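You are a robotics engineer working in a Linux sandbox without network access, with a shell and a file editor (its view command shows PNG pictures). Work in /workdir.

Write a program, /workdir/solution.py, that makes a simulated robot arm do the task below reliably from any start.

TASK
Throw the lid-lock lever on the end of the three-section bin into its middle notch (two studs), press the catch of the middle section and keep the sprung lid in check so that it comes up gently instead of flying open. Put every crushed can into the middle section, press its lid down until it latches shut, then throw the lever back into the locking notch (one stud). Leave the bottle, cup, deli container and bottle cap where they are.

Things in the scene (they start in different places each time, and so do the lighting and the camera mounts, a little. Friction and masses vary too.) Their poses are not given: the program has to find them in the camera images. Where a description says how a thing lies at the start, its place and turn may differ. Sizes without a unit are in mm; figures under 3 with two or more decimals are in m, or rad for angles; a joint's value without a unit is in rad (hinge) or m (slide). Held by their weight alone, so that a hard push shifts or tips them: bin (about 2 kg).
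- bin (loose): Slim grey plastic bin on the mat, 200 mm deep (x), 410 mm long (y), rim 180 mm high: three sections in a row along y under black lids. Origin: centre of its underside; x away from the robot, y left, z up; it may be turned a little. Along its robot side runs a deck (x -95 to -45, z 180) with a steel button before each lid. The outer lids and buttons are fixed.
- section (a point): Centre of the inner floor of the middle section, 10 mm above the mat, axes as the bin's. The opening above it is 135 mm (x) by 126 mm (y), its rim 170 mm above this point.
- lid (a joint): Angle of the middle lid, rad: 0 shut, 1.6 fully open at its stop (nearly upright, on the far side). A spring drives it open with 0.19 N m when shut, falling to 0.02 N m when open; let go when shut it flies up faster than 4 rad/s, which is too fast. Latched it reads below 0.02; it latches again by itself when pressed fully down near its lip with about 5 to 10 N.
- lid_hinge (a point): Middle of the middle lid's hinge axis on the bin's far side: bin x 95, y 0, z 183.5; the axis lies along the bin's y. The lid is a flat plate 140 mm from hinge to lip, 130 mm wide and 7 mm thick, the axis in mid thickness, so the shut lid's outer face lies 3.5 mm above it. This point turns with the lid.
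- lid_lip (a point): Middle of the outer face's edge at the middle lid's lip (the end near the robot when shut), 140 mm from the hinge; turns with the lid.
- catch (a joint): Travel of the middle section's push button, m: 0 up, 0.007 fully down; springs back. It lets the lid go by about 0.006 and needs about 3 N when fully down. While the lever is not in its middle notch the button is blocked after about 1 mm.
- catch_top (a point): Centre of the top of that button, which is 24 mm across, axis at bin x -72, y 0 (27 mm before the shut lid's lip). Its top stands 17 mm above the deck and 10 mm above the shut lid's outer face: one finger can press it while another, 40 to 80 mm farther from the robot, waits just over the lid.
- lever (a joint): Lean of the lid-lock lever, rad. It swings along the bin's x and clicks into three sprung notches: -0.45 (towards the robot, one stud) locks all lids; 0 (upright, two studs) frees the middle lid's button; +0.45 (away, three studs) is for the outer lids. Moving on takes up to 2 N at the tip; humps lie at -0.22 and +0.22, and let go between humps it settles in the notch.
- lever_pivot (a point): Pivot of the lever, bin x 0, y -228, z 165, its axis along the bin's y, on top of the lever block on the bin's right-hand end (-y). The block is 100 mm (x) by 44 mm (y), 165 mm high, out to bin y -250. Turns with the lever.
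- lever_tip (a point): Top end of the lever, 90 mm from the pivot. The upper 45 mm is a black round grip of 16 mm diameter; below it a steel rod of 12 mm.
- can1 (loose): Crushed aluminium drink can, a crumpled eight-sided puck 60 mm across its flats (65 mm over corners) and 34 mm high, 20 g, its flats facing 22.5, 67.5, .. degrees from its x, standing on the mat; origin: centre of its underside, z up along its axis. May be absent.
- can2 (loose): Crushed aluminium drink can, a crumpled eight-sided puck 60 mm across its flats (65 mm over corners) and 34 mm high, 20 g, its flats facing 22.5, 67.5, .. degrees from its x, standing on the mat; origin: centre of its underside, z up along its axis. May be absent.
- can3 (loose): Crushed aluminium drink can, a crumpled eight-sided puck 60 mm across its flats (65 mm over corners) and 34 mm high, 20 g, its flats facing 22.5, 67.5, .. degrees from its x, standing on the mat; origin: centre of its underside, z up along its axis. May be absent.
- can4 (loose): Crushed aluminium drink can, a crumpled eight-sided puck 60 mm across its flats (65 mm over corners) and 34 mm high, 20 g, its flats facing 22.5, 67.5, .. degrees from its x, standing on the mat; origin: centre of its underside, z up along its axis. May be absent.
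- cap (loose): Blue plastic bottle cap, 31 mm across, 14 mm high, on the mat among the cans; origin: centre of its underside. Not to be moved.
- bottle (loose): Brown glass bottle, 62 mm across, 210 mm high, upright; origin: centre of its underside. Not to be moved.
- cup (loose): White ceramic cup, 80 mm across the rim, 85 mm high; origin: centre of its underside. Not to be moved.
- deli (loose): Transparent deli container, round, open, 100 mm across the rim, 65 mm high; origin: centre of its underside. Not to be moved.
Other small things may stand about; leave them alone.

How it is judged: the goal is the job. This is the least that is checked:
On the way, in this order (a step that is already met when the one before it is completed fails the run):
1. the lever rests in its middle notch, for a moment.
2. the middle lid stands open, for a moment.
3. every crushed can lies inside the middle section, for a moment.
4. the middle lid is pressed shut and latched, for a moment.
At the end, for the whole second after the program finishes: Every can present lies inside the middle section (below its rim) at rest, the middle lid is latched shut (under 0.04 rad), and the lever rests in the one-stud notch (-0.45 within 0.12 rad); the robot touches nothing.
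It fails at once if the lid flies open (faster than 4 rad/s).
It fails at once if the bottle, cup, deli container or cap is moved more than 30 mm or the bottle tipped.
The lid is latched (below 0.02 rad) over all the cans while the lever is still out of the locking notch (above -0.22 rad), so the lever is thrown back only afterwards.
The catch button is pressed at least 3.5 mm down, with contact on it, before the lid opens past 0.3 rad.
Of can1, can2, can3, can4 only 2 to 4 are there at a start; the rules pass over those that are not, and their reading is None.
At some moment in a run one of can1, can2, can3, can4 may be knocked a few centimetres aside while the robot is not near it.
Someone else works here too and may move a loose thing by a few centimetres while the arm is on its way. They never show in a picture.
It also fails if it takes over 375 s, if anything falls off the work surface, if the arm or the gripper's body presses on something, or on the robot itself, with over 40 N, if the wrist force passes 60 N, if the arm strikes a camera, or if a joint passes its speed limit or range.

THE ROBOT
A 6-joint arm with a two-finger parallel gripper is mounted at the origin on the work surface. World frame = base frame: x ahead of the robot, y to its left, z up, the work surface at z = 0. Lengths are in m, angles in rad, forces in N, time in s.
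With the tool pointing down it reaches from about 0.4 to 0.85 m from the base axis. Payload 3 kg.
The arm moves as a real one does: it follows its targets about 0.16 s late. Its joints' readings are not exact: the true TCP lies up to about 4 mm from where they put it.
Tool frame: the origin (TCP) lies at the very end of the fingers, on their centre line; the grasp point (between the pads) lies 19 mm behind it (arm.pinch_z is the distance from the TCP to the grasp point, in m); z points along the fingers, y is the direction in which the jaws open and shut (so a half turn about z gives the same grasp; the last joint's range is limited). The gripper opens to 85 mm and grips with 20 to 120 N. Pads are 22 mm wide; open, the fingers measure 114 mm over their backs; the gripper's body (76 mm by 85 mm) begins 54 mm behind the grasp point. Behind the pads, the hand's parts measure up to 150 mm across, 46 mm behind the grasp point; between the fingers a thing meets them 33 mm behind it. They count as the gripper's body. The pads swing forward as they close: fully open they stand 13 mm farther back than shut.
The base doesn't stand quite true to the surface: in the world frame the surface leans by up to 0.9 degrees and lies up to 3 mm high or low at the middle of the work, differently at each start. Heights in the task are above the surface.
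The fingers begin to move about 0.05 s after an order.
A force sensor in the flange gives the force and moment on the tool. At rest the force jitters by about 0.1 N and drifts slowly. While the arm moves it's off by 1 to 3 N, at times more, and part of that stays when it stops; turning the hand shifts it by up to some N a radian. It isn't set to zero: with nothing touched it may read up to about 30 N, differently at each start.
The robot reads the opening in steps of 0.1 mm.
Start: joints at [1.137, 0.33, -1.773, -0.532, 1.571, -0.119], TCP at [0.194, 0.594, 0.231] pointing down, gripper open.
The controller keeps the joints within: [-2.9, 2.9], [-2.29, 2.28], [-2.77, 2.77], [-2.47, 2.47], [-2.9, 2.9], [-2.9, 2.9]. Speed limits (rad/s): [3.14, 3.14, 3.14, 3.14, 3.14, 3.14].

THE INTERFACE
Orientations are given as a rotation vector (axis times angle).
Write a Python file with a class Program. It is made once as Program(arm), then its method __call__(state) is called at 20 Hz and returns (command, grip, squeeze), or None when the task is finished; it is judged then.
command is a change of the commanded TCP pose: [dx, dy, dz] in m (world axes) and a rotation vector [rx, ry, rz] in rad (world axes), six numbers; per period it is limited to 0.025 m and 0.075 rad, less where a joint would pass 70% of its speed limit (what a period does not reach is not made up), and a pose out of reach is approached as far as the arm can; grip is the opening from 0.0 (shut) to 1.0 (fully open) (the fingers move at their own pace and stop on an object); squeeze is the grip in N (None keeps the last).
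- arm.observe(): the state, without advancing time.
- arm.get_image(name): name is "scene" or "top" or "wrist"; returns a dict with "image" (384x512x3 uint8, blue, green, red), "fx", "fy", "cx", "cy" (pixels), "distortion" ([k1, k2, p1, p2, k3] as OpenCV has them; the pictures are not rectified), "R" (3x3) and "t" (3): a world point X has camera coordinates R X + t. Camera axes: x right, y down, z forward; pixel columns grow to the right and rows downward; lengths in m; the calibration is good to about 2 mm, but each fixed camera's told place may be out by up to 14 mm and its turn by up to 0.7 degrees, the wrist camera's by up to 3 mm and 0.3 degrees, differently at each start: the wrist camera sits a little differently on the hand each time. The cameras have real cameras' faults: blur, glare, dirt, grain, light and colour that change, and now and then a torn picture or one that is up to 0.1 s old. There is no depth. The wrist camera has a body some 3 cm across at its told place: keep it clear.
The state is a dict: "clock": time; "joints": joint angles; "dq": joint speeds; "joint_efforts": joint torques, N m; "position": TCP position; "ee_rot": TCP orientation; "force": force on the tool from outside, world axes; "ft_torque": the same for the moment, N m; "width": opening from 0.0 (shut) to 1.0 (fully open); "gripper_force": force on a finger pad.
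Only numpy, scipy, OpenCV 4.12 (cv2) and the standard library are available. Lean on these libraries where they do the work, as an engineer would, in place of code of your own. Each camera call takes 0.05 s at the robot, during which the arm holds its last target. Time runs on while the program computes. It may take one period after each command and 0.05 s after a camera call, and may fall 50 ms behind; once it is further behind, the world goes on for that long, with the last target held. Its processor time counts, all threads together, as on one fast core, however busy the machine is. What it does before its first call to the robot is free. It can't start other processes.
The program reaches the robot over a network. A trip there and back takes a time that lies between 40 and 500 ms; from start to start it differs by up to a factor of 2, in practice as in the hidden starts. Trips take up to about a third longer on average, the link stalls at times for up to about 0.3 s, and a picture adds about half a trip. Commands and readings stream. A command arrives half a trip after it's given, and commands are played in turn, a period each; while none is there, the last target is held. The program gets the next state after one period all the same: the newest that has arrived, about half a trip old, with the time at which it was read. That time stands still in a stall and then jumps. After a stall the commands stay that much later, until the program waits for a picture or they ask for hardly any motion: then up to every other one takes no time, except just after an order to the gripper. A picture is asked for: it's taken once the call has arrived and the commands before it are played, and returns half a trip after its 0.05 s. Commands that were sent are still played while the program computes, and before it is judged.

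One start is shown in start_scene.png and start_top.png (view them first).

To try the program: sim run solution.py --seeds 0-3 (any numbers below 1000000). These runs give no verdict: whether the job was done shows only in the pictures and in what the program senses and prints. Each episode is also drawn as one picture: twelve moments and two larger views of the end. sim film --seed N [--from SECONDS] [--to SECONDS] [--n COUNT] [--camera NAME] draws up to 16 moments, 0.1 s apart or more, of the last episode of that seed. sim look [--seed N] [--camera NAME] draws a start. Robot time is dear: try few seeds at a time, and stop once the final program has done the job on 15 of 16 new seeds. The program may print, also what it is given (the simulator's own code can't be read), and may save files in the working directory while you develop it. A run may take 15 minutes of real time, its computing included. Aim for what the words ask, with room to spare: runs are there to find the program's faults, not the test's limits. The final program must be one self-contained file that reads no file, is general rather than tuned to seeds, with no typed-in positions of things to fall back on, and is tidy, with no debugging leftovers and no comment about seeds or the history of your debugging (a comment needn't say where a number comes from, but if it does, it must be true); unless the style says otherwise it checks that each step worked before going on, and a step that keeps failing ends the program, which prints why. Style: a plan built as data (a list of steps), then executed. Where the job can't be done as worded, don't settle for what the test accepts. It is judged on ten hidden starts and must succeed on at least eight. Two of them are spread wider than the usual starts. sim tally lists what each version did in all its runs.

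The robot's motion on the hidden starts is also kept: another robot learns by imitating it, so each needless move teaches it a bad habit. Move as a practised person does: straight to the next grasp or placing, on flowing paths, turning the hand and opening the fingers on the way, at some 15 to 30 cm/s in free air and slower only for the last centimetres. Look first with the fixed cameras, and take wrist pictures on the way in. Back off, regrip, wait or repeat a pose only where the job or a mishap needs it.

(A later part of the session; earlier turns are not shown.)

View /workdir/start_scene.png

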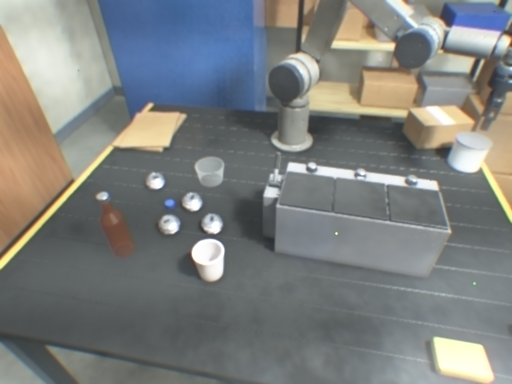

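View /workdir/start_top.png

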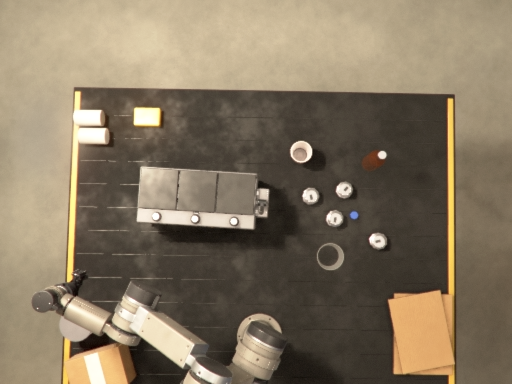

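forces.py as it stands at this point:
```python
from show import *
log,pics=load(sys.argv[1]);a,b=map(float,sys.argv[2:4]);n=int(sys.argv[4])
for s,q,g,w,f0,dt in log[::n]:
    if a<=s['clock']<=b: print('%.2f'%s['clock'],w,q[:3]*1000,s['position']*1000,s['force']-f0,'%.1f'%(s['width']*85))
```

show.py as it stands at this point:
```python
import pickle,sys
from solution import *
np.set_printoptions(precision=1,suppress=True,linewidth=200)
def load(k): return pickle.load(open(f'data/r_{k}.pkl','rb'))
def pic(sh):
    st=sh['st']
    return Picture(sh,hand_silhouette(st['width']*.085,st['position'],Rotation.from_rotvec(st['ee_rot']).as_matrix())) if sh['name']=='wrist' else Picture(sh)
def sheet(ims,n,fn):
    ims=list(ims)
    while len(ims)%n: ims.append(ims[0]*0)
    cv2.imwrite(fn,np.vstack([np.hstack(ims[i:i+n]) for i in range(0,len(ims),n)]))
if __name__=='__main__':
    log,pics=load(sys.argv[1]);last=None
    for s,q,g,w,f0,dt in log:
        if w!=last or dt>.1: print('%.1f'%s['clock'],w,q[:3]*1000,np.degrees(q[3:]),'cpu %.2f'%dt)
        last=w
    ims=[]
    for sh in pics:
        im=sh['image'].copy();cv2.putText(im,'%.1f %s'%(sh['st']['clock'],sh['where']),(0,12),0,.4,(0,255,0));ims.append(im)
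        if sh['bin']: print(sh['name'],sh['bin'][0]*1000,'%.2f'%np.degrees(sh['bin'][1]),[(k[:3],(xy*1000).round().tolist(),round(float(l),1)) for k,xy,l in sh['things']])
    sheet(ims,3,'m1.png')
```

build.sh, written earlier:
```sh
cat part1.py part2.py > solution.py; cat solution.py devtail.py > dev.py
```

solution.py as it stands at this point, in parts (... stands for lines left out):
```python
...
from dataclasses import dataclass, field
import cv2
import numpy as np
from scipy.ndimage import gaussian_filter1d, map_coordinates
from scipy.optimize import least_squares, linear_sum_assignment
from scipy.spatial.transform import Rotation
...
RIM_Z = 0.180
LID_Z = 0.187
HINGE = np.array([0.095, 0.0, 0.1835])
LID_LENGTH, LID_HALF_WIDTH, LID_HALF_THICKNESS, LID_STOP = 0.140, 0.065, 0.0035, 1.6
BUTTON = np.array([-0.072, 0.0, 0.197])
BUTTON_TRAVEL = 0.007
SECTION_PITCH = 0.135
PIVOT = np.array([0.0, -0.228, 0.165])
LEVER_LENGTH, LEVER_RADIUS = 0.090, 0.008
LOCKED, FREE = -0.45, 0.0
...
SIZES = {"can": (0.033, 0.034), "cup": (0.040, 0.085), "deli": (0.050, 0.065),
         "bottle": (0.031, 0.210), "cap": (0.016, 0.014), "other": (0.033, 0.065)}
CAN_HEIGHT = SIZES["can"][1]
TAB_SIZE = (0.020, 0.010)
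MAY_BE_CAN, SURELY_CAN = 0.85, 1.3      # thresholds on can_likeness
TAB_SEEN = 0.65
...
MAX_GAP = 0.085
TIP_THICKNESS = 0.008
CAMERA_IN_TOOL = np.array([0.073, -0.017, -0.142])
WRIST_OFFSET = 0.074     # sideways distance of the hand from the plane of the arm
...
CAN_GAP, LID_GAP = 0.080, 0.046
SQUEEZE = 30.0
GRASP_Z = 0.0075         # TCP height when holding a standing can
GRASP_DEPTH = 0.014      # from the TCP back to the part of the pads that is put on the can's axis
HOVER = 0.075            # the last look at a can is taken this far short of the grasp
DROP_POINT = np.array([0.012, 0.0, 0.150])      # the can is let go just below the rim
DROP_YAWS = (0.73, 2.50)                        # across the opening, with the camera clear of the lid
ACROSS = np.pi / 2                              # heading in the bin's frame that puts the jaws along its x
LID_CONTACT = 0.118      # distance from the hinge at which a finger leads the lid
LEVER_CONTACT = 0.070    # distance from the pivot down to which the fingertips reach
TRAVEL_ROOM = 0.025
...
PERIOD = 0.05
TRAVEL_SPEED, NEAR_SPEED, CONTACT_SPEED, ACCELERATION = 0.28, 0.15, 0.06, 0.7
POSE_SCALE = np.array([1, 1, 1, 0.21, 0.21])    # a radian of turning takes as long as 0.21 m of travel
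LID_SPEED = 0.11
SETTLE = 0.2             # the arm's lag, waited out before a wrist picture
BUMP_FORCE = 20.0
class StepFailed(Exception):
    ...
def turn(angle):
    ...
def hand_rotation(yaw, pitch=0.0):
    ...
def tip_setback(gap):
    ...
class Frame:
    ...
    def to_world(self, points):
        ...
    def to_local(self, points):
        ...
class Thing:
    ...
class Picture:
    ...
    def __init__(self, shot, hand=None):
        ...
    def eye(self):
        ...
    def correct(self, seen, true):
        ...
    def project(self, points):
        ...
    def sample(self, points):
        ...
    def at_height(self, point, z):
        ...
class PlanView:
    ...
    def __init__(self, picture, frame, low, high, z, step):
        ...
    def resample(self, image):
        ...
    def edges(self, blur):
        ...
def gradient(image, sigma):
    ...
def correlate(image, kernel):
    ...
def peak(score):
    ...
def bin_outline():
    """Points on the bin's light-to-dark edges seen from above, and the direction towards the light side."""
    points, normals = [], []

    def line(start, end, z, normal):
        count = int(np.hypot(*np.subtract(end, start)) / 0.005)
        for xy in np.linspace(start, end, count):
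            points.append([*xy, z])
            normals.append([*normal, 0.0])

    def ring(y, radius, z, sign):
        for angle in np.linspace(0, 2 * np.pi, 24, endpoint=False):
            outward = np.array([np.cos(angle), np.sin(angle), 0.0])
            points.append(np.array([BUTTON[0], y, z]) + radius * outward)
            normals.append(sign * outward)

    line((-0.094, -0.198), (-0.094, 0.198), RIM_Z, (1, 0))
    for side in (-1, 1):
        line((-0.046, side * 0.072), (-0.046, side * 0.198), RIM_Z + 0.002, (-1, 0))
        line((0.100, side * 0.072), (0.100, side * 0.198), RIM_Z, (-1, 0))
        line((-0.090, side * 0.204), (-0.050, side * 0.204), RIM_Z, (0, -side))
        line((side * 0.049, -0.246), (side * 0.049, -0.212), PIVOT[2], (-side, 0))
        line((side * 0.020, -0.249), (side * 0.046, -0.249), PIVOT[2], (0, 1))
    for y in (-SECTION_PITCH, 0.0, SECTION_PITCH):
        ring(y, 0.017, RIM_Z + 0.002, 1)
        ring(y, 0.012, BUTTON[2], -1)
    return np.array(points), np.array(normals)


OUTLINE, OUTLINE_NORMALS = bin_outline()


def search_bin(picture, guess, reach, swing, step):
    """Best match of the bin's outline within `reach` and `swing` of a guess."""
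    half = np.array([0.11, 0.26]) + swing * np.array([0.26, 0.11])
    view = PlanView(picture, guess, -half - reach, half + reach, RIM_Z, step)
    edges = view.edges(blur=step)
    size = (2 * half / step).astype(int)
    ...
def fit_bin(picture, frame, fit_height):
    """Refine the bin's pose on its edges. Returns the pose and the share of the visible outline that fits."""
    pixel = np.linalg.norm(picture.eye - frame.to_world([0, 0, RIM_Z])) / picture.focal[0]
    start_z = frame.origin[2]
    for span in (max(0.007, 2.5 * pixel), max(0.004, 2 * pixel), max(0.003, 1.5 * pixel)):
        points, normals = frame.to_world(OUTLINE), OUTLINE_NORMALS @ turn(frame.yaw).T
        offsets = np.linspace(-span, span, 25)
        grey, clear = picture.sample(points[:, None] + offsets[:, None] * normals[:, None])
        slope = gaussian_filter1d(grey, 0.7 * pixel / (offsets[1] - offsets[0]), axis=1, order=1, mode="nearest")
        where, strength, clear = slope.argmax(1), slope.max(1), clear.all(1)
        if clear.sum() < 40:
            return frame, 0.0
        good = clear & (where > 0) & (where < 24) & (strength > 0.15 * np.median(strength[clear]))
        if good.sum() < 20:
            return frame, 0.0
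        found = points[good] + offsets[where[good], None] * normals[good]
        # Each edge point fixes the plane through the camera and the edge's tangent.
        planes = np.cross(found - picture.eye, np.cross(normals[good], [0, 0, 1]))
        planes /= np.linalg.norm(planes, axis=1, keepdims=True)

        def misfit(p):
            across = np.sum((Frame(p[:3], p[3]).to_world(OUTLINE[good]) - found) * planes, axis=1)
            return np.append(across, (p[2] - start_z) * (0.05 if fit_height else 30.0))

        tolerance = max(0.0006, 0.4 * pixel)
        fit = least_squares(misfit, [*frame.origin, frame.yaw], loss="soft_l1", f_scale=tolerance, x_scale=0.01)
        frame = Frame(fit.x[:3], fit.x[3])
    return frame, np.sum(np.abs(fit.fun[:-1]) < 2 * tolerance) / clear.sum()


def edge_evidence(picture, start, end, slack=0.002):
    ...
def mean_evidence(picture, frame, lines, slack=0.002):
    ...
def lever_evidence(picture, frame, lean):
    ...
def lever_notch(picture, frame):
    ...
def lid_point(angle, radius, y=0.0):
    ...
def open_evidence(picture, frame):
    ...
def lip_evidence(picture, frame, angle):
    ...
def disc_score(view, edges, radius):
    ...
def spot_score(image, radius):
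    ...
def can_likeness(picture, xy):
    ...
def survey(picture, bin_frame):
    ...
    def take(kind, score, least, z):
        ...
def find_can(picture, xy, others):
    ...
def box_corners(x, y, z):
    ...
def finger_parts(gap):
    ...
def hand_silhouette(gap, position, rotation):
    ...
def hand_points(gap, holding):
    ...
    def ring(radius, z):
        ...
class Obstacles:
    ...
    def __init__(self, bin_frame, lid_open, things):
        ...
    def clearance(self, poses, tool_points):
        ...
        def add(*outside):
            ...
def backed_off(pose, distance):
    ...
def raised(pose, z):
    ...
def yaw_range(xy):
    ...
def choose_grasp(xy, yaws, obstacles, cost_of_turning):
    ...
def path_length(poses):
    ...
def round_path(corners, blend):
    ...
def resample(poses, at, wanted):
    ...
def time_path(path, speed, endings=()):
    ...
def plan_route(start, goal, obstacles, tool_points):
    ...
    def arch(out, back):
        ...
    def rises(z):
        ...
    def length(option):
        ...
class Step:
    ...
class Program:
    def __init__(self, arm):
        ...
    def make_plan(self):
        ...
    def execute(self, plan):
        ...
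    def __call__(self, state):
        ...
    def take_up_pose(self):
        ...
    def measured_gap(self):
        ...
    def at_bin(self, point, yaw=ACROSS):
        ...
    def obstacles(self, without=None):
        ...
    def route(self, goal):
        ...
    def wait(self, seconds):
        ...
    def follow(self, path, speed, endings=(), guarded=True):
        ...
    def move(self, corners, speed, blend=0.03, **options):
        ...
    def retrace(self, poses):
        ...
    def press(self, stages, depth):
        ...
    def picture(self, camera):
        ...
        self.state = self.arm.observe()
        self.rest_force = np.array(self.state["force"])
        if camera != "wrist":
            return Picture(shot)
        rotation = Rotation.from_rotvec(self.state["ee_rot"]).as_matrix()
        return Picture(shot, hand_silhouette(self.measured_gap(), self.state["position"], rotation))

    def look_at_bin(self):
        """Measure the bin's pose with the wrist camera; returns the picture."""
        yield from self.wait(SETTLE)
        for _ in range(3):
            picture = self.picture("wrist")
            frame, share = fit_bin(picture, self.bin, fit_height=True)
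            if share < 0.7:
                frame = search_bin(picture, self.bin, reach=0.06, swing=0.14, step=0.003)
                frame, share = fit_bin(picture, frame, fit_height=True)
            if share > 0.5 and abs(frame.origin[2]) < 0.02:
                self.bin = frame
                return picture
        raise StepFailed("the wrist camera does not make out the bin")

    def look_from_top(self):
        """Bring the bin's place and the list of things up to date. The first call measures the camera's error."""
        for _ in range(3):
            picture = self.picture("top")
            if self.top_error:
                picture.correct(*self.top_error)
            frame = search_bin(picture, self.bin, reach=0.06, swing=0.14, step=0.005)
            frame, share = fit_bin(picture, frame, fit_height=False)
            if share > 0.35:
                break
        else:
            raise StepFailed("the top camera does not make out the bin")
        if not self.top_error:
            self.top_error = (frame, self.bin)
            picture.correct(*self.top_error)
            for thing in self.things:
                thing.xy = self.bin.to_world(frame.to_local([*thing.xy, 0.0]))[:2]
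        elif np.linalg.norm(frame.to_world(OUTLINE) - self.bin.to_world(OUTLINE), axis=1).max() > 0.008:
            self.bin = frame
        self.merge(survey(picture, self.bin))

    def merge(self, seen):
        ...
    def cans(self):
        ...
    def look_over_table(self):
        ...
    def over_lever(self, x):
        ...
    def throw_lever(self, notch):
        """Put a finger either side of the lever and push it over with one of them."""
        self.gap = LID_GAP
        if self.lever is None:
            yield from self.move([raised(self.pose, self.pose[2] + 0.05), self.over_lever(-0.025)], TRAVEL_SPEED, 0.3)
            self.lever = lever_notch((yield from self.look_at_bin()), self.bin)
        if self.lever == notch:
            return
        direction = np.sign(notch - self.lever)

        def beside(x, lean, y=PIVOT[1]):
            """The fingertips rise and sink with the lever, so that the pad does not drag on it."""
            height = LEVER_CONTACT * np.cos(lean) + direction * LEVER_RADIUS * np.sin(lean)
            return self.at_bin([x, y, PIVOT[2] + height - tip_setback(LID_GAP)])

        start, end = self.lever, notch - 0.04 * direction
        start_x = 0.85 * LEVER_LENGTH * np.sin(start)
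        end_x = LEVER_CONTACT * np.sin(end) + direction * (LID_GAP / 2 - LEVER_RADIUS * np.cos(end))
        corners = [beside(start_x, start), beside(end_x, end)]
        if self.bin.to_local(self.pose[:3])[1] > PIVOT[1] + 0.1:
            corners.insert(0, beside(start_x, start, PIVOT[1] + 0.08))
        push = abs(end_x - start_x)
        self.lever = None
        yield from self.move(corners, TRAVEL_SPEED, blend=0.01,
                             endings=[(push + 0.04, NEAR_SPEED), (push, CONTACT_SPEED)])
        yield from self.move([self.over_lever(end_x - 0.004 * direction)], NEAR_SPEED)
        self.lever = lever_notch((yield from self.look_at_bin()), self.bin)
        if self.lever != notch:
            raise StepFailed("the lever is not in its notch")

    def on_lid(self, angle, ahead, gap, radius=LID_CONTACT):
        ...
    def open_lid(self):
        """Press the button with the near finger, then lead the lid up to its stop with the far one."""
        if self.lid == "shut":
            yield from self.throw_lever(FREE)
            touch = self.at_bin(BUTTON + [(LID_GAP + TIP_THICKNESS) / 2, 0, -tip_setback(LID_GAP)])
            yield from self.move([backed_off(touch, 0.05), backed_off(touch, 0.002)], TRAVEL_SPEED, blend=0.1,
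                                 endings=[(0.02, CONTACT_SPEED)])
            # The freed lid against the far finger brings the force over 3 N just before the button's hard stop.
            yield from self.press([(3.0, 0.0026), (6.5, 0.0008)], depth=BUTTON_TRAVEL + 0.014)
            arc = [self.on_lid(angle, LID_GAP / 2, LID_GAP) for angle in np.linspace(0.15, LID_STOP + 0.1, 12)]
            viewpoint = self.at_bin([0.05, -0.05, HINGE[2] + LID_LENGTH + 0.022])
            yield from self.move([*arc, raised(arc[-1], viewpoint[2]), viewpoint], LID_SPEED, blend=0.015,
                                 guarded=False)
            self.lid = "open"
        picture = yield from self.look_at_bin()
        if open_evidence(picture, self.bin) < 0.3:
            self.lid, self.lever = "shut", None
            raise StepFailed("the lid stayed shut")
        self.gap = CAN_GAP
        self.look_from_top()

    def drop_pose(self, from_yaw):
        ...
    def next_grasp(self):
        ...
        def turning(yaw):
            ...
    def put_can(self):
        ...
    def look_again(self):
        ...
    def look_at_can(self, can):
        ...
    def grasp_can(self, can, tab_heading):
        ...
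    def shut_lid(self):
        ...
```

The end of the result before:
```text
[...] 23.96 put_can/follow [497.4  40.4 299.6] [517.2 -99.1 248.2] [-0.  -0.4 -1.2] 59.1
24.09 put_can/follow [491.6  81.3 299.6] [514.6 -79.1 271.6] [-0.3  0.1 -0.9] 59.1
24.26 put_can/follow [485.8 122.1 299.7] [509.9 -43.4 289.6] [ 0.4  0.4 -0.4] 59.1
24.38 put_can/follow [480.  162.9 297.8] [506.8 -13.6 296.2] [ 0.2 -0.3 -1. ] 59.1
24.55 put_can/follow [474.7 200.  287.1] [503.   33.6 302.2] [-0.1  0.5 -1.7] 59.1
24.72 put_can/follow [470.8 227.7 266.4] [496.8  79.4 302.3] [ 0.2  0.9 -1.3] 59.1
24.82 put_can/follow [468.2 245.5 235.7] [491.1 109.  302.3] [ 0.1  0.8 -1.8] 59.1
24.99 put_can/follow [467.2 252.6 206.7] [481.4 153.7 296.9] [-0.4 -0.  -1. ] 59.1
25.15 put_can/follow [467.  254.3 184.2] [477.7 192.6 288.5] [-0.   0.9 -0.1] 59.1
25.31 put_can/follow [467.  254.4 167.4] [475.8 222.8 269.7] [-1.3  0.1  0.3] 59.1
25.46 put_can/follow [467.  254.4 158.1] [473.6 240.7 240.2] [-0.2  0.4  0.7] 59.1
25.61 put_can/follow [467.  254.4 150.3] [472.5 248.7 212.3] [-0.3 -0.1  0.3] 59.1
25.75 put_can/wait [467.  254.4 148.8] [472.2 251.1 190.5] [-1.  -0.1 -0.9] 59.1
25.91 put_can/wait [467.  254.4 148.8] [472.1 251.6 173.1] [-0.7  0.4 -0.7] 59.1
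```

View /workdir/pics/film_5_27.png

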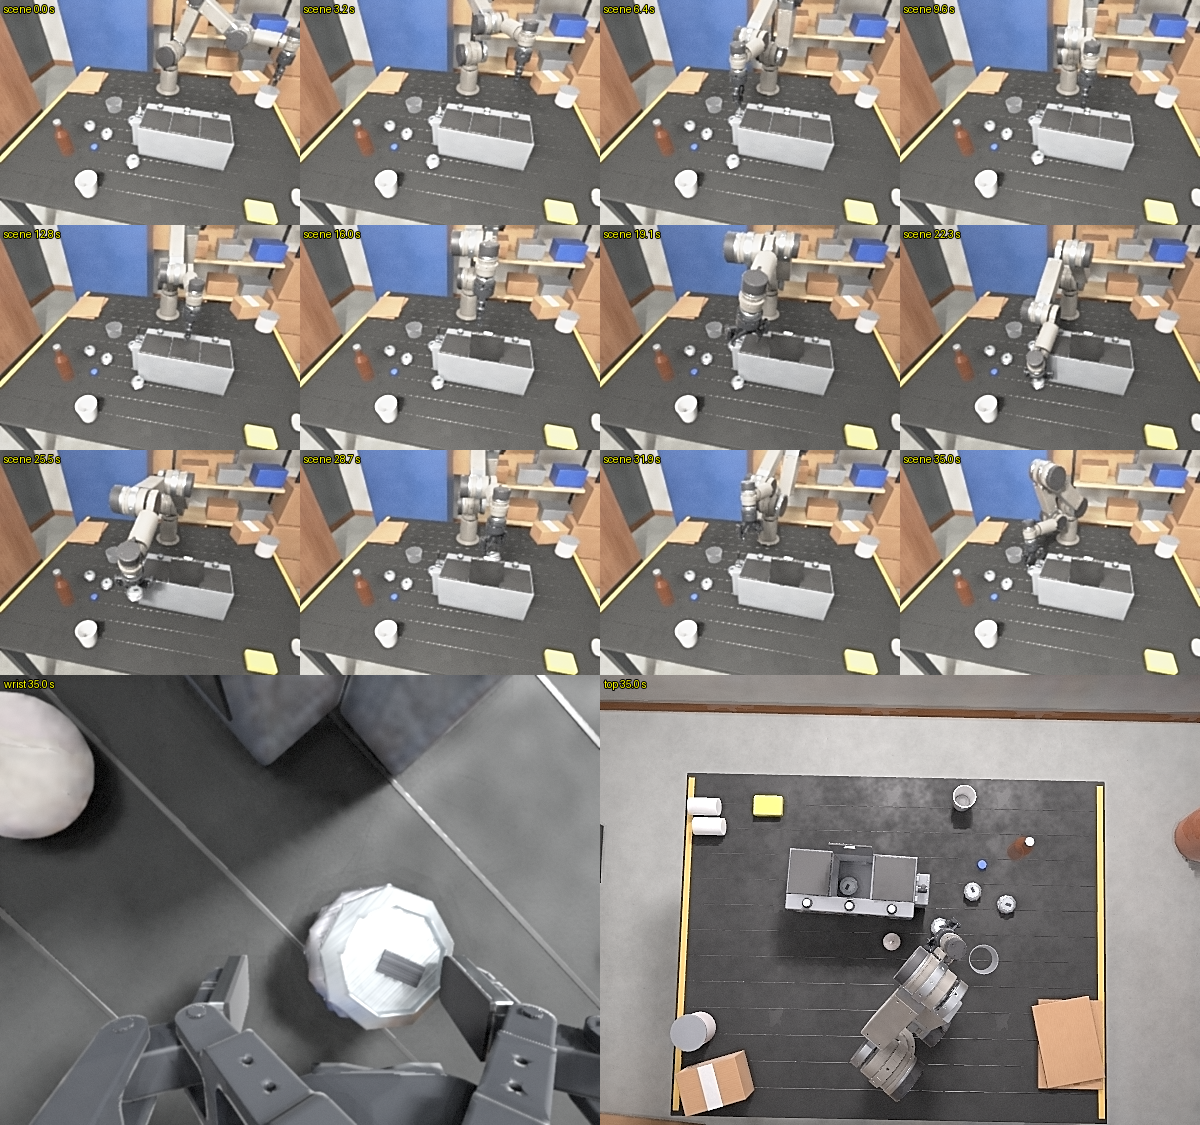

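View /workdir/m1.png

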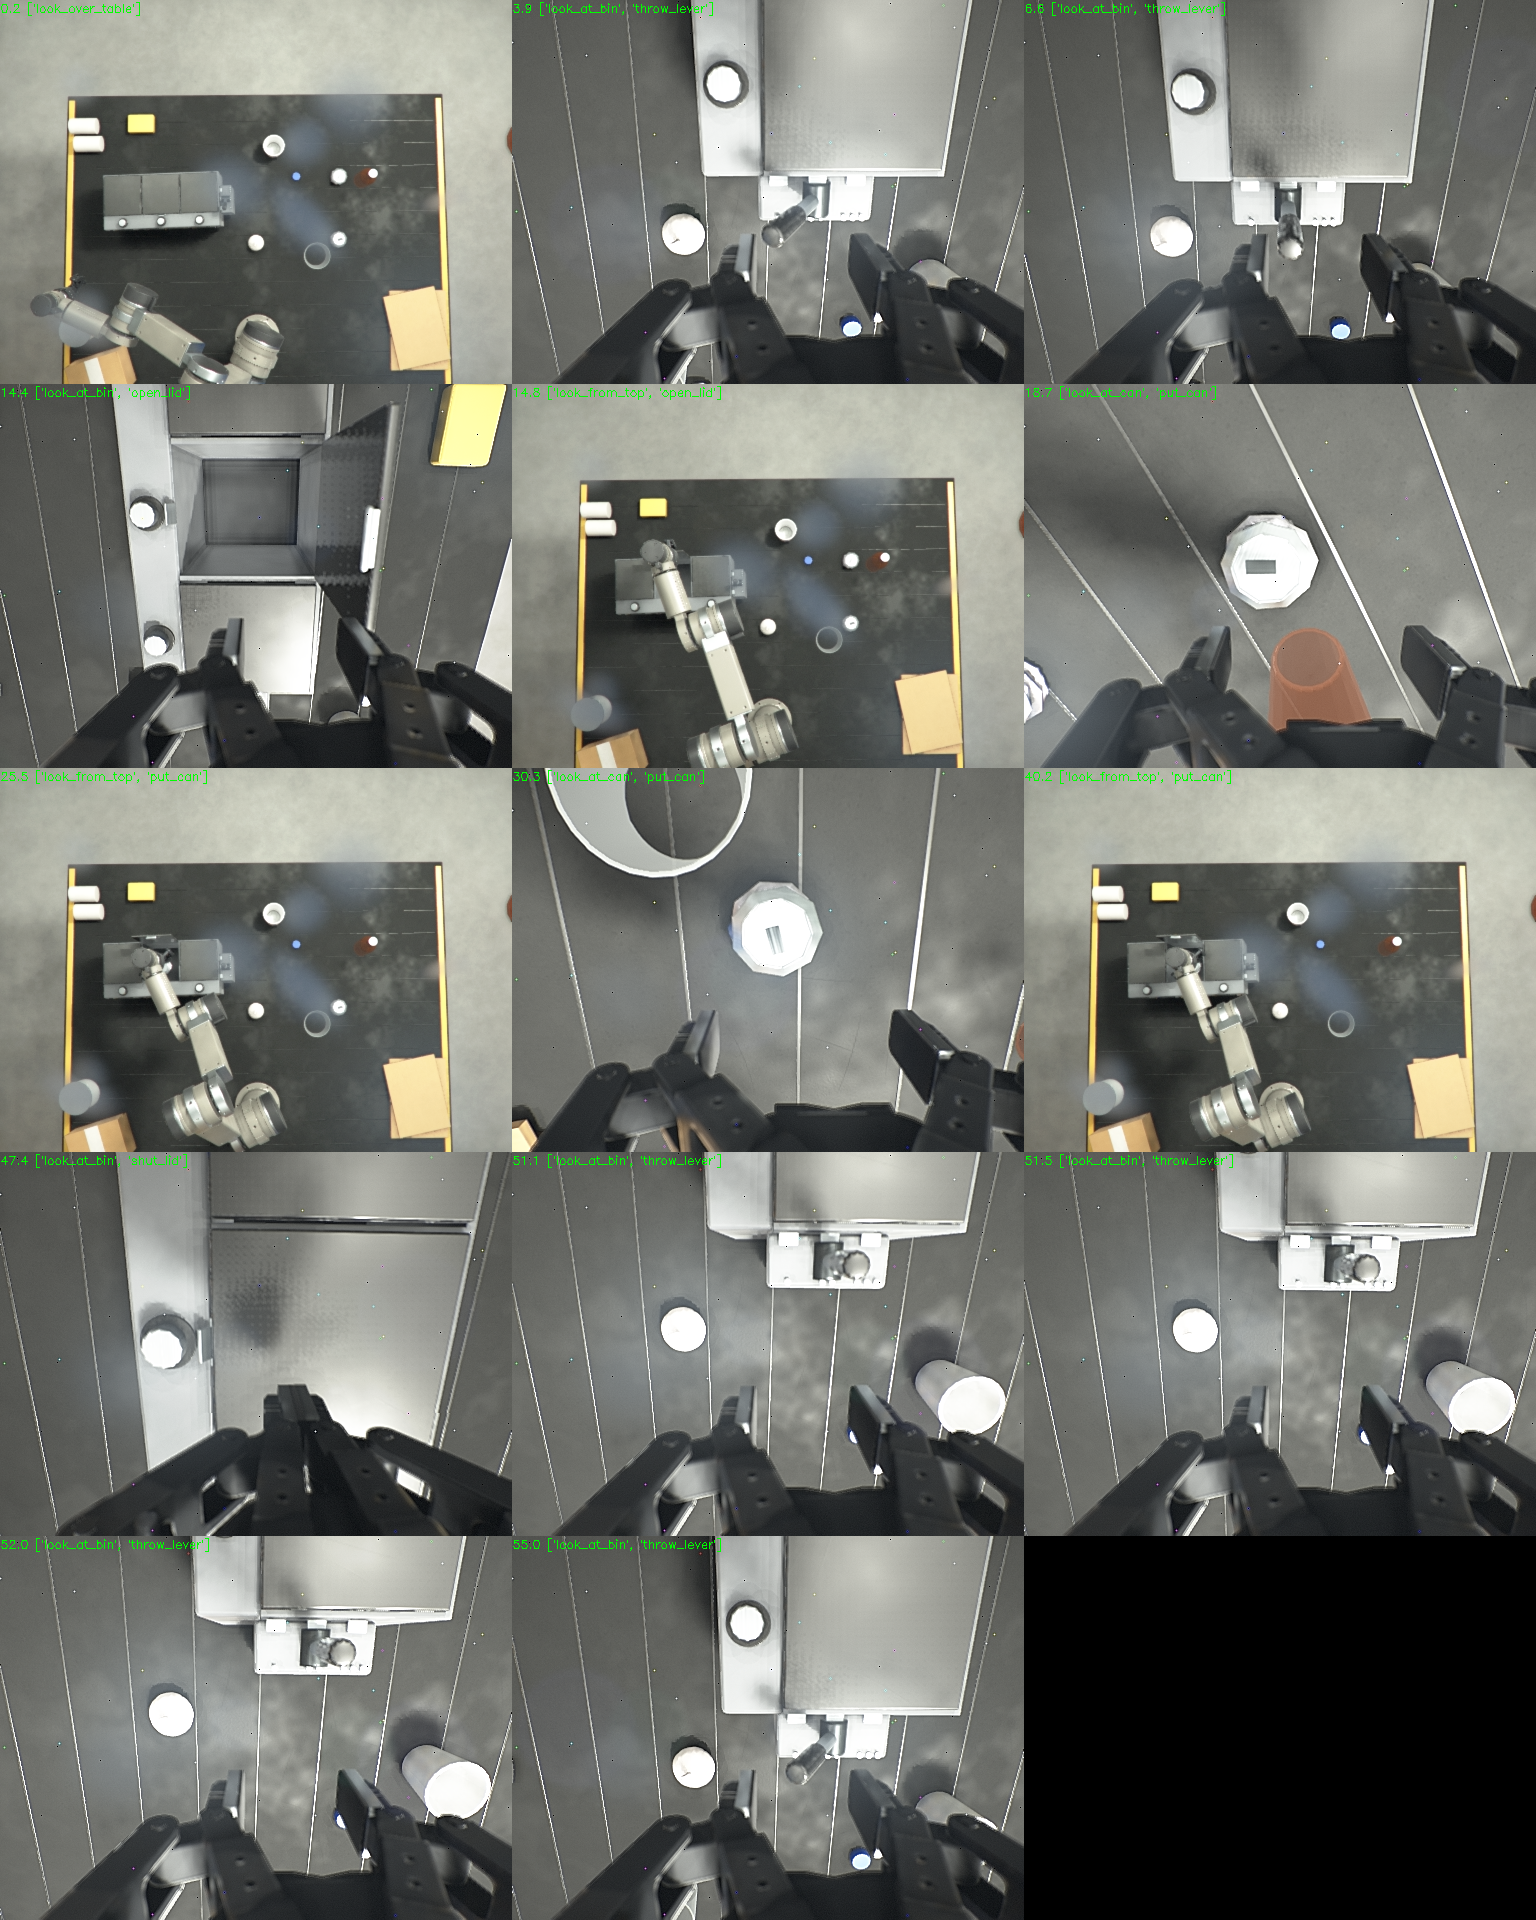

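```bash
cd /workdir; sim film --seed 27 --from 33.5 --to 35 --n 4; sim film --seed 9 --from 25.2 --to 26.3 --n 12; python3 forces.py 1 25.5 28 2; python3 forces.py 0 27.3 27.9 1; cat > kin.py <<'E'
from show import *
np.set_printoptions(precision=4)
from scipy.optimize import least_squares
S=[l[0] for k in (0,1,2) for l in load(k)[0][::7]]
J=np.array([s['joints'] for s in S]);P=np.array([s['position'] for s in S]);Z=np.array([Rotation.from_rotvec(s['ee_rot']).as_matrix()[:,2] for s in S])
print(J.min(0),J.max(0))
c,s=np.cos(J[:,0]),np.sin(J[:,0]);r=P[:,0]*c+P[:,1]*s;lat=-P[:,0]*s+P[:,1]*c;print('lat',lat.mean(),lat.std())
def f(p):
    a=J[:,1];b=J[:,1]-J[:,2];d=b+J[:,3]*p[7]
    return np.r_[p[0]+p[1]*np.sin(a)+p[2]*np.sin(b+p[5])+p[3]*np.sin(d)-r,p[4]+p[1]*np.cos(a)+p[2]*np.cos(b+p[5])+p[3]*np.cos(d)+p[6]*0-P[:,2]]
for sg in (1,-1):
    o=least_squares(f,[0,.4,.4,.1,0,0,0,sg]);print(o.x,np.abs(o.fun).max())
i=np.argsort(r)[:3];print(r[i],P[i],J[i]); print((J[:,1]-J[:,2]+J[:,3])[:5])
E
python3 kin.py
```

```text
picture: /workdir/pics/part_2_27.png
picture: /workdir/pics/part_3_9.png
25.52 put_can/follow [467.  254.4 152.4] [472.9 245.3 227. ] [-0.3  0.2 -1.3] 59.1
25.66 put_can/follow [467.  254.4 149.1] [472.3 249.9 204.3] [-0.2 -0.5 -0.2] 59.1
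25.75 put_can/wait [467.  254.4 148.8] [472.2 251.1 190.5] [-1.  -0.1 -0.9] 59.1
25.85 put_can/wait [467.  254.4 148.8] [472.1 251.5 178.4] [-1.2  0.1 -1.7] 59.1
25.96 put_can/follow [467.  254.4 149.1] [471.9 251.8 169.2] [-0.1  0.   0.1] 59.1
26.83 put_can/follow [467.  254.4 152.8] [467.2 254.6 149.4] [-0.2  0.3 -0. ] 79.9
26.93 put_can/follow [467.  254.4 163.1] [467.2 254.6 149.3] [-0.2  0.4  0. ] 79.9
27.02 put_can/follow [467.  254.3 180.5] [467.2 254.6 149.3] [-0.4  0.1 -0.1] 79.9
27.13 put_can/follow [467.  252.6 204.5] [467.1 254.6 149.3] [-0.4  0.4  0.2] 79.9
27.24 put_can/follow [467.1 246.8 230.7] [467.2 254.6 149.3] [-0.4  0.3  0.1] 79.9
27.34 put_can/follow [467.3 236.3 252.6] [466.1 254.2 149.7] [ 0.3  0.3 -0.8] 79.9
27.44 put_can/follow [467.5 221.6 269.3] [464.1 253.5 156.2] [ 0.   0.  -1.9] 79.9
27.54 put_can/follow [467.8 202.4 281.2] [464.5 253.7 171.5] [-0.3 -0.4 -1.3] 79.9
27.63 put_can/follow [468.2 178.8 288.4] [464.4 253.6 190.7] [-0.3  0.1 -0.4] 79.9
27.74 put_can/follow [468.6 151.7 290.7] [463.8 251.8 215.1] [-0.4  0.6 -0.3] 79.9
27.84 put_can/follow [469.  123.8 289.4] [463.9 244.9 235.4] [-0.5  1.1 -0.2] 79.9
27.93 put_can/follow [469.5  96.  287.3] [464.3 234.6 252.2] [-0.9  0.2 -0.1] 79.9
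27.32 put_can/follow [ 439.7 -200.8  138.1] [ 453.5 -147.8  251.2] [ 0.4 -1.3  0.2] 79.9
27.38 put_can/follow [ 439.7 -200.9  125.3] [ 451.1 -158.5  242.9] [-0.3 -1.2  0.6] 79.9
27.43 put_can/follow [ 439.7 -200.9  114.1] [ 449.3 -166.7  234.6] [-1.4 -2.   0.8] 79.9
27.48 put_can/follow [ 439.7 -200.9  104.6] [ 447.8 -173.9  225.3] [ 0.7 -2.3  0.2] 79.9
27.53 put_can/follow [ 439.7 -200.9   96.8] [ 446.5 -180.1  215. ] [-0.  -2.2  0.5] 79.9
27.58 put_can/follow [ 439.7 -200.9   90.7] [ 445.4 -185.3  203.6] [-0.3 -2.4 -0. ] 79.9
27.62 put_can/follow [ 439.7 -200.9   86.5] [ 444.8 -188.8  193.4] [ 0.7 -2.3  0.2] 79.9
27.68 put_can/follow [ 439.7 -200.9   84. ] [ 444.2 -192.1  180.5] [ 0.7 -2.4 -0. ] 79.9
27.73 put_can/follow [ 439.7 -200.9   82.8] [ 443.7 -194.7  165. ] [ 0.3 -0.3  0. ] 79.9
27.78 put_can/follow [ 439.7 -200.9   82.5] [ 443.4 -196.1  151.7] [ 0.7 -2.5  0.3] 79.9
27.83 put_can/wait [ 439.7 -200.9   82.5] [ 443.2 -196.9  138.9] [-1.  -2.8 -0.5] 79.9
27.88 put_can/wait [ 439.7 -200.9   82.5] [ 443.1 -197.2  127.1] [-0.4 -2.  -0.1] 79.9
[-0.8921 -0.263  -2.4028 -1.5278  1.5705 -2.5968] [ 1.1372  0.9107 -1.1944 -0.0951  1.5734  0.0577]
lat 0.07439265656928033 0.0001508317555482656
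[-0.0009  0.3609  0.3133  0.235   0.0507  0.0034 -0.0353  0.9918] 0.0024999510059100505
[  0.2302   0.3611  11.294  -10.9767   0.051    0.0001  -0.9463  -0.0002] 0.0025910477128108234
[0.4124 0.4227 0.4329] [[ 0.4189  0.012   0.2295]
 [ 0.4291  0.0123  0.2291]
 [ 0.4305 -0.0872  0.2604]] [[-0.1501 -0.2316 -2.3701 -0.5589  1.5721 -1.8441]
 [-0.1459 -0.1987 -2.3556 -0.5855  1.5721 -1.84  ]
 [-0.3695 -0.2247 -2.2599 -0.4646  1.5708 -0.072 ]]
[1.572  1.572  1.5704 1.5592 1.5592]
```

View /workdir/pics/part_2_27.png

View /workdir/pics/part_3_9.png

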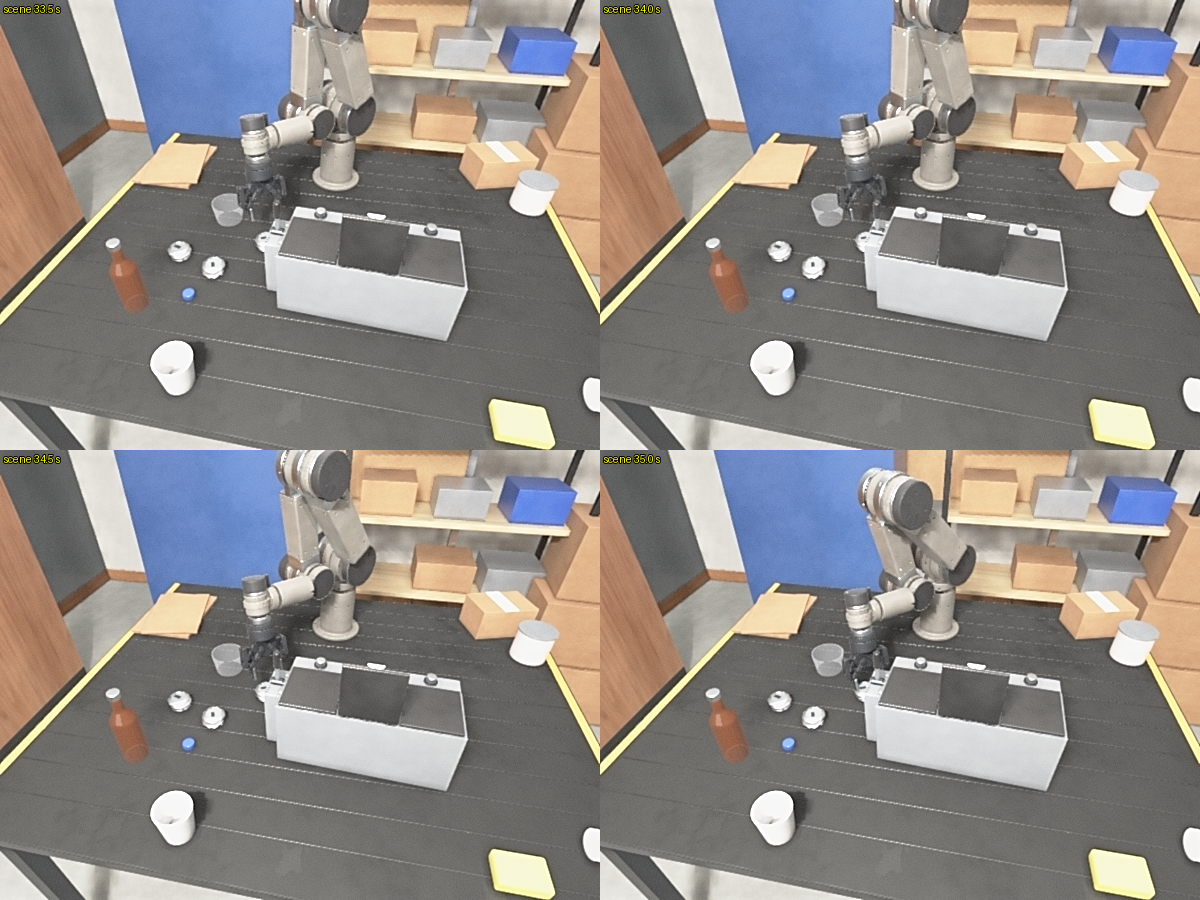

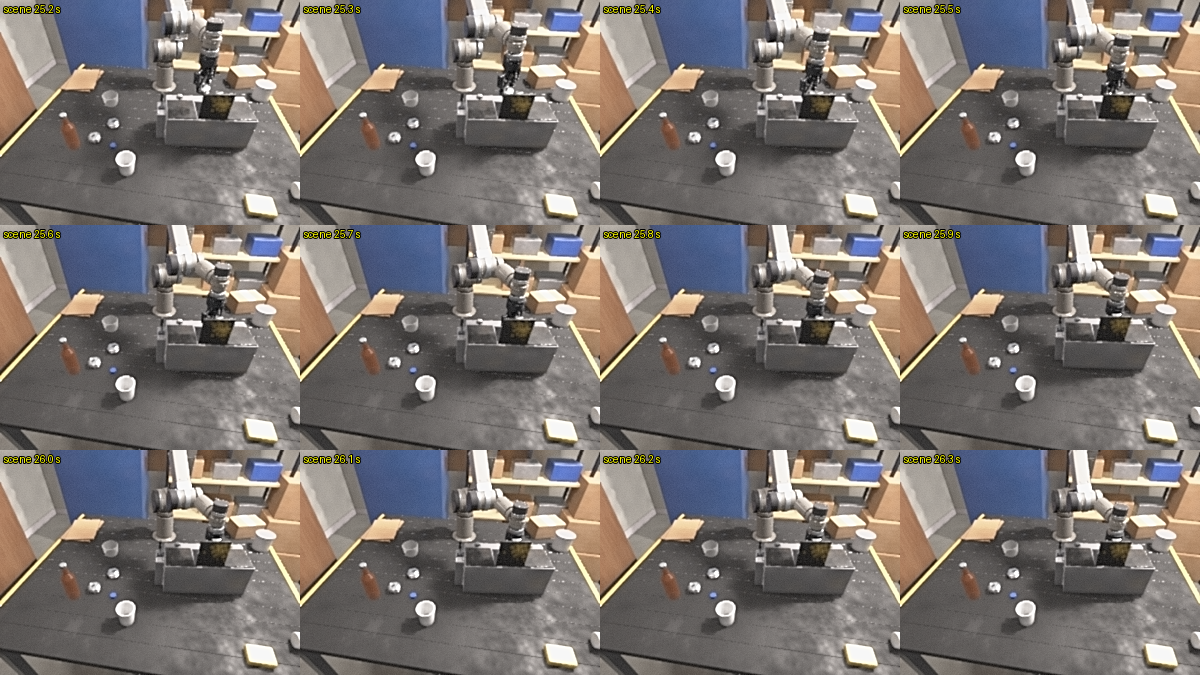

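```bash
cd /workdir; python3 - <<'E'
s=open('part1.py').read()
s=s.replace('''    for side in (-1, 1):
        line((-0.046, side * 0.072), (-0.046, side * 0.198), RIM_Z + 0.002, (-1, 0))
''','''    for side in (-1, 1):
        line((-0.046, side * 0.015), (-0.046, side * 0.198), RIM_Z + 0.002, (-1, 0))
''')
s=s.replace('''OUTLINE, OUTLINE_NORMALS = bin_outline()
''','''OUTLINE, OUTLINE_NORMALS = bin_outline()
CROSSWISE = np.abs(OUTLINE_NORMALS[:, 1]) > 0.4     # the few edges that fix the bin along its length
''')
s=s.replace('''    return frame, np.sum(np.abs(fit.fun[:-1]) < 2 * tolerance) / clear.sum()
''','''    good[good] = np.abs(fit.fun[:-1]) < 2 * tolerance
    return frame, min(good[edges].sum() / max(clear[edges].sum(), 12) for edges in (CROSSWISE, ~CROSSWISE))


def slide_bin(picture, frame, reach):
    """Slide the bin along its length to where its buttons and ends fit best."""
    step = max(0.0012, 0.8 * np.linalg.norm(picture.eye - frame.to_world([0, 0, RIM_Z])) / picture.focal[0])
    shifts = np.arange(-reach, reach, 0.001)[:, None] * [0, 1, 0]
    points = OUTLINE[CROSSWISE] + shifts[:, None]
    light, clear = picture.sample(frame.to_world(points + step * OUTLINE_NORMALS[CROSSWISE]))
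    dark, _ = picture.sample(frame.to_world(points - step * OUTLINE_NORMALS[CROSSWISE]))
    score = np.sum(clear * np.tanh((light - dark) / 30), axis=1)
    return Frame(frame.to_world(shifts[np.argmax(score)]), frame.yaw)


def track_bin(picture, guess, close_up):
    """The bin's pose near a guess, and how well it fits; the guess is tried first, as the bin seldom moves."""
    kept = fit_bin(picture, guess, close_up)
    if kept[1] > 0.7:
        return kept
    frame = search_bin(picture, guess, reach=0.06, swing=0.14, step=0.003 if close_up else 0.005)
    frame, _ = fit_bin(picture, frame, close_up)
    frame.origin = frame.to_world([0, frame.to_local(guess.origin)[1], 0])
    moved = fit_bin(picture, slide_bin(picture, frame, reach=0.065), close_up)
    return moved if moved[1] > kept[1] + 0.05 else kept
''')
s=s.replace("Returns the pose and the share of the visible outline that fits.","Returns the pose and the share of the visible edges that fit.")
open('part1.py','w').write(s)
E
sh build.sh; cat > t4.py <<'E'
from show import *
import time
rng=np.random.default_rng(0)
for k in sys.argv[1:]:
    log,pics=load(k);p=pic(pics[0]);f0,q=fit_bin(p,search_bin(p,Frame(np.array([.6,0,0.])),np.array([.28,.55]),.56,.007),False);print('run',k,q)
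    for sh in pics[1:]:
        if sh['where'][0] not in('look_at_bin','look_from_top'): continue
        p=pic(sh);cu=sh['name']=='wrist';g=Frame(*sh['bin']) if cu else f0
        ref,q=track_bin(p,g,cu);e=[];t=time.time()
        for i in range(8):
            a=rng.uniform(0,6.3);d=rng.uniform(.015,.045)
            f,q2=track_bin(p,Frame(ref.origin+[d*np.cos(a),d*np.sin(a),0],ref.yaw+rng.uniform(-.08,.08)),cu);e.append((np.linalg.norm(f.origin-ref.origin)*1000,q2))
        print('  %.1f'%sh['st']['clock'],sh['name'],sh['where'][1],'q %.2f'%q,(ref.origin-g.origin)*1000,'bad',[(round(a),round(float(b),2)) for a,b in e if a>2.5],'t %.2f'%((time.time()-t)/8))
E
python3 t4.py 0 1 2; python3 show.py 1 >/dev/null
```

View /workdir/m1.png

```text
run 0 0.8484848484848485
  4.2 wrist throw_lever q 0.84 [-14.6  -9.    0.8] bad [] t 0.14
  7.2 wrist throw_lever q 0.81 [-0.4  0.  -0.7] bad [] t 0.16
  15.6 wrist open_lid q 0.87 [ 2.4 -0.6 -0.1] bad [] t 0.17
  16.0 top open_lid q 0.68 [0.6 0.  0. ] bad [] t 0.14
  24.4 top put_can q 0.65 [ 0.5 -0.1  0. ] bad [] t 0.10
  34.5 top put_can q 0.62 [0.3 0.1 0. ] bad [] t 0.10
  43.6 wrist shut_lid q 0.70 [1.  1.6 2.2] bad [] t 0.13
  47.3 wrist throw_lever q 0.80 [-2.6 -1.5 -0.9] bad [] t 0.14
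run 1 0.6818181818181818
  4.5 wrist throw_lever q 0.84 [-15.9  -5.9  -0.3] bad [] t 0.12
  7.6 wrist throw_lever q 0.92 [-0.1 -0.1 -0.1] bad [] t 0.15
  16.7 wrist open_lid q 0.78 [ 2.8 -0.1 -0.9] bad [] t 0.16
  17.2 top open_lid q 0.53 [ 0.1 -0.1  0. ] bad [] t 0.15
  26.5 top put_can q 0.67 [-19.  -10.7   0. ] bad [] t 0.10
  36.8 top put_can q 0.60 [-18.9 -10.8   0. ] bad [] t 0.12
  47.8 top put_can q 0.61 [-18.7 -11.    0. ] bad [] t 0.14
  55.8 wrist shut_lid q 0.72 [ 0.5  0.4 -0.3] bad [] t 0.17
  59.4 wrist throw_lever q 0.76 [-3.2 -0.   2.1] bad [] t 0.19
run 2 0.7803030303030303
  3.9 wrist throw_lever q 0.84 [-2.3  7.3  4.4] bad [] t 0.21
  6.6 wrist throw_lever q 0.95 [ 0.5 -0.5 -0.6] bad [] t 0.20
  14.4 wrist open_lid q 0.82 [2.7 0.  0.2] bad [] t 0.17
  14.8 top open_lid q 0.65 [0.2 0.9 0. ] bad [] t 0.10
  25.5 top put_can q 0.64 [0.1 0.6 0. ] bad [] t 0.12
  40.2 top put_can q 0.70 [ 1.  -0.8  0. ] bad [] t 0.14
  47.4 wrist shut_lid q 0.68 [ 3.9 24.1  0.6] bad [] t 0.20
  51.1 wrist throw_lever q 0.26 [-7.2 -2.7 11.2] bad [(38, 0.3), (39, 0.39), (63, 0.38), (61, 0.38), (17, 0.28), (37, 0.42), (28, 0.31), (82, 0.85)] t 0.16
  51.5 wrist throw_lever q 0.32 [-8.9 16.6  1.5] bad [(62, 0.8), (34, 0.33), (62, 0.76), (62, 0.76), (62, 0.78), (62, 0.78), (62, 0.78), (62, 0.78)] t 0.15
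  52.0 wrist throw_lever q 0.30 [-6.1 -4.1 12.9] bad [(19, 0.27), (84, 0.76), (84, 0.71), (84, 0.71), (23, 0.35), (20, 0.35), (68, 0.35), (38, 0.39)] t 0.20
  55.0 wrist throw_lever q 0.85 [ 1.   4.6 -0.2] bad [] t 0.18
```

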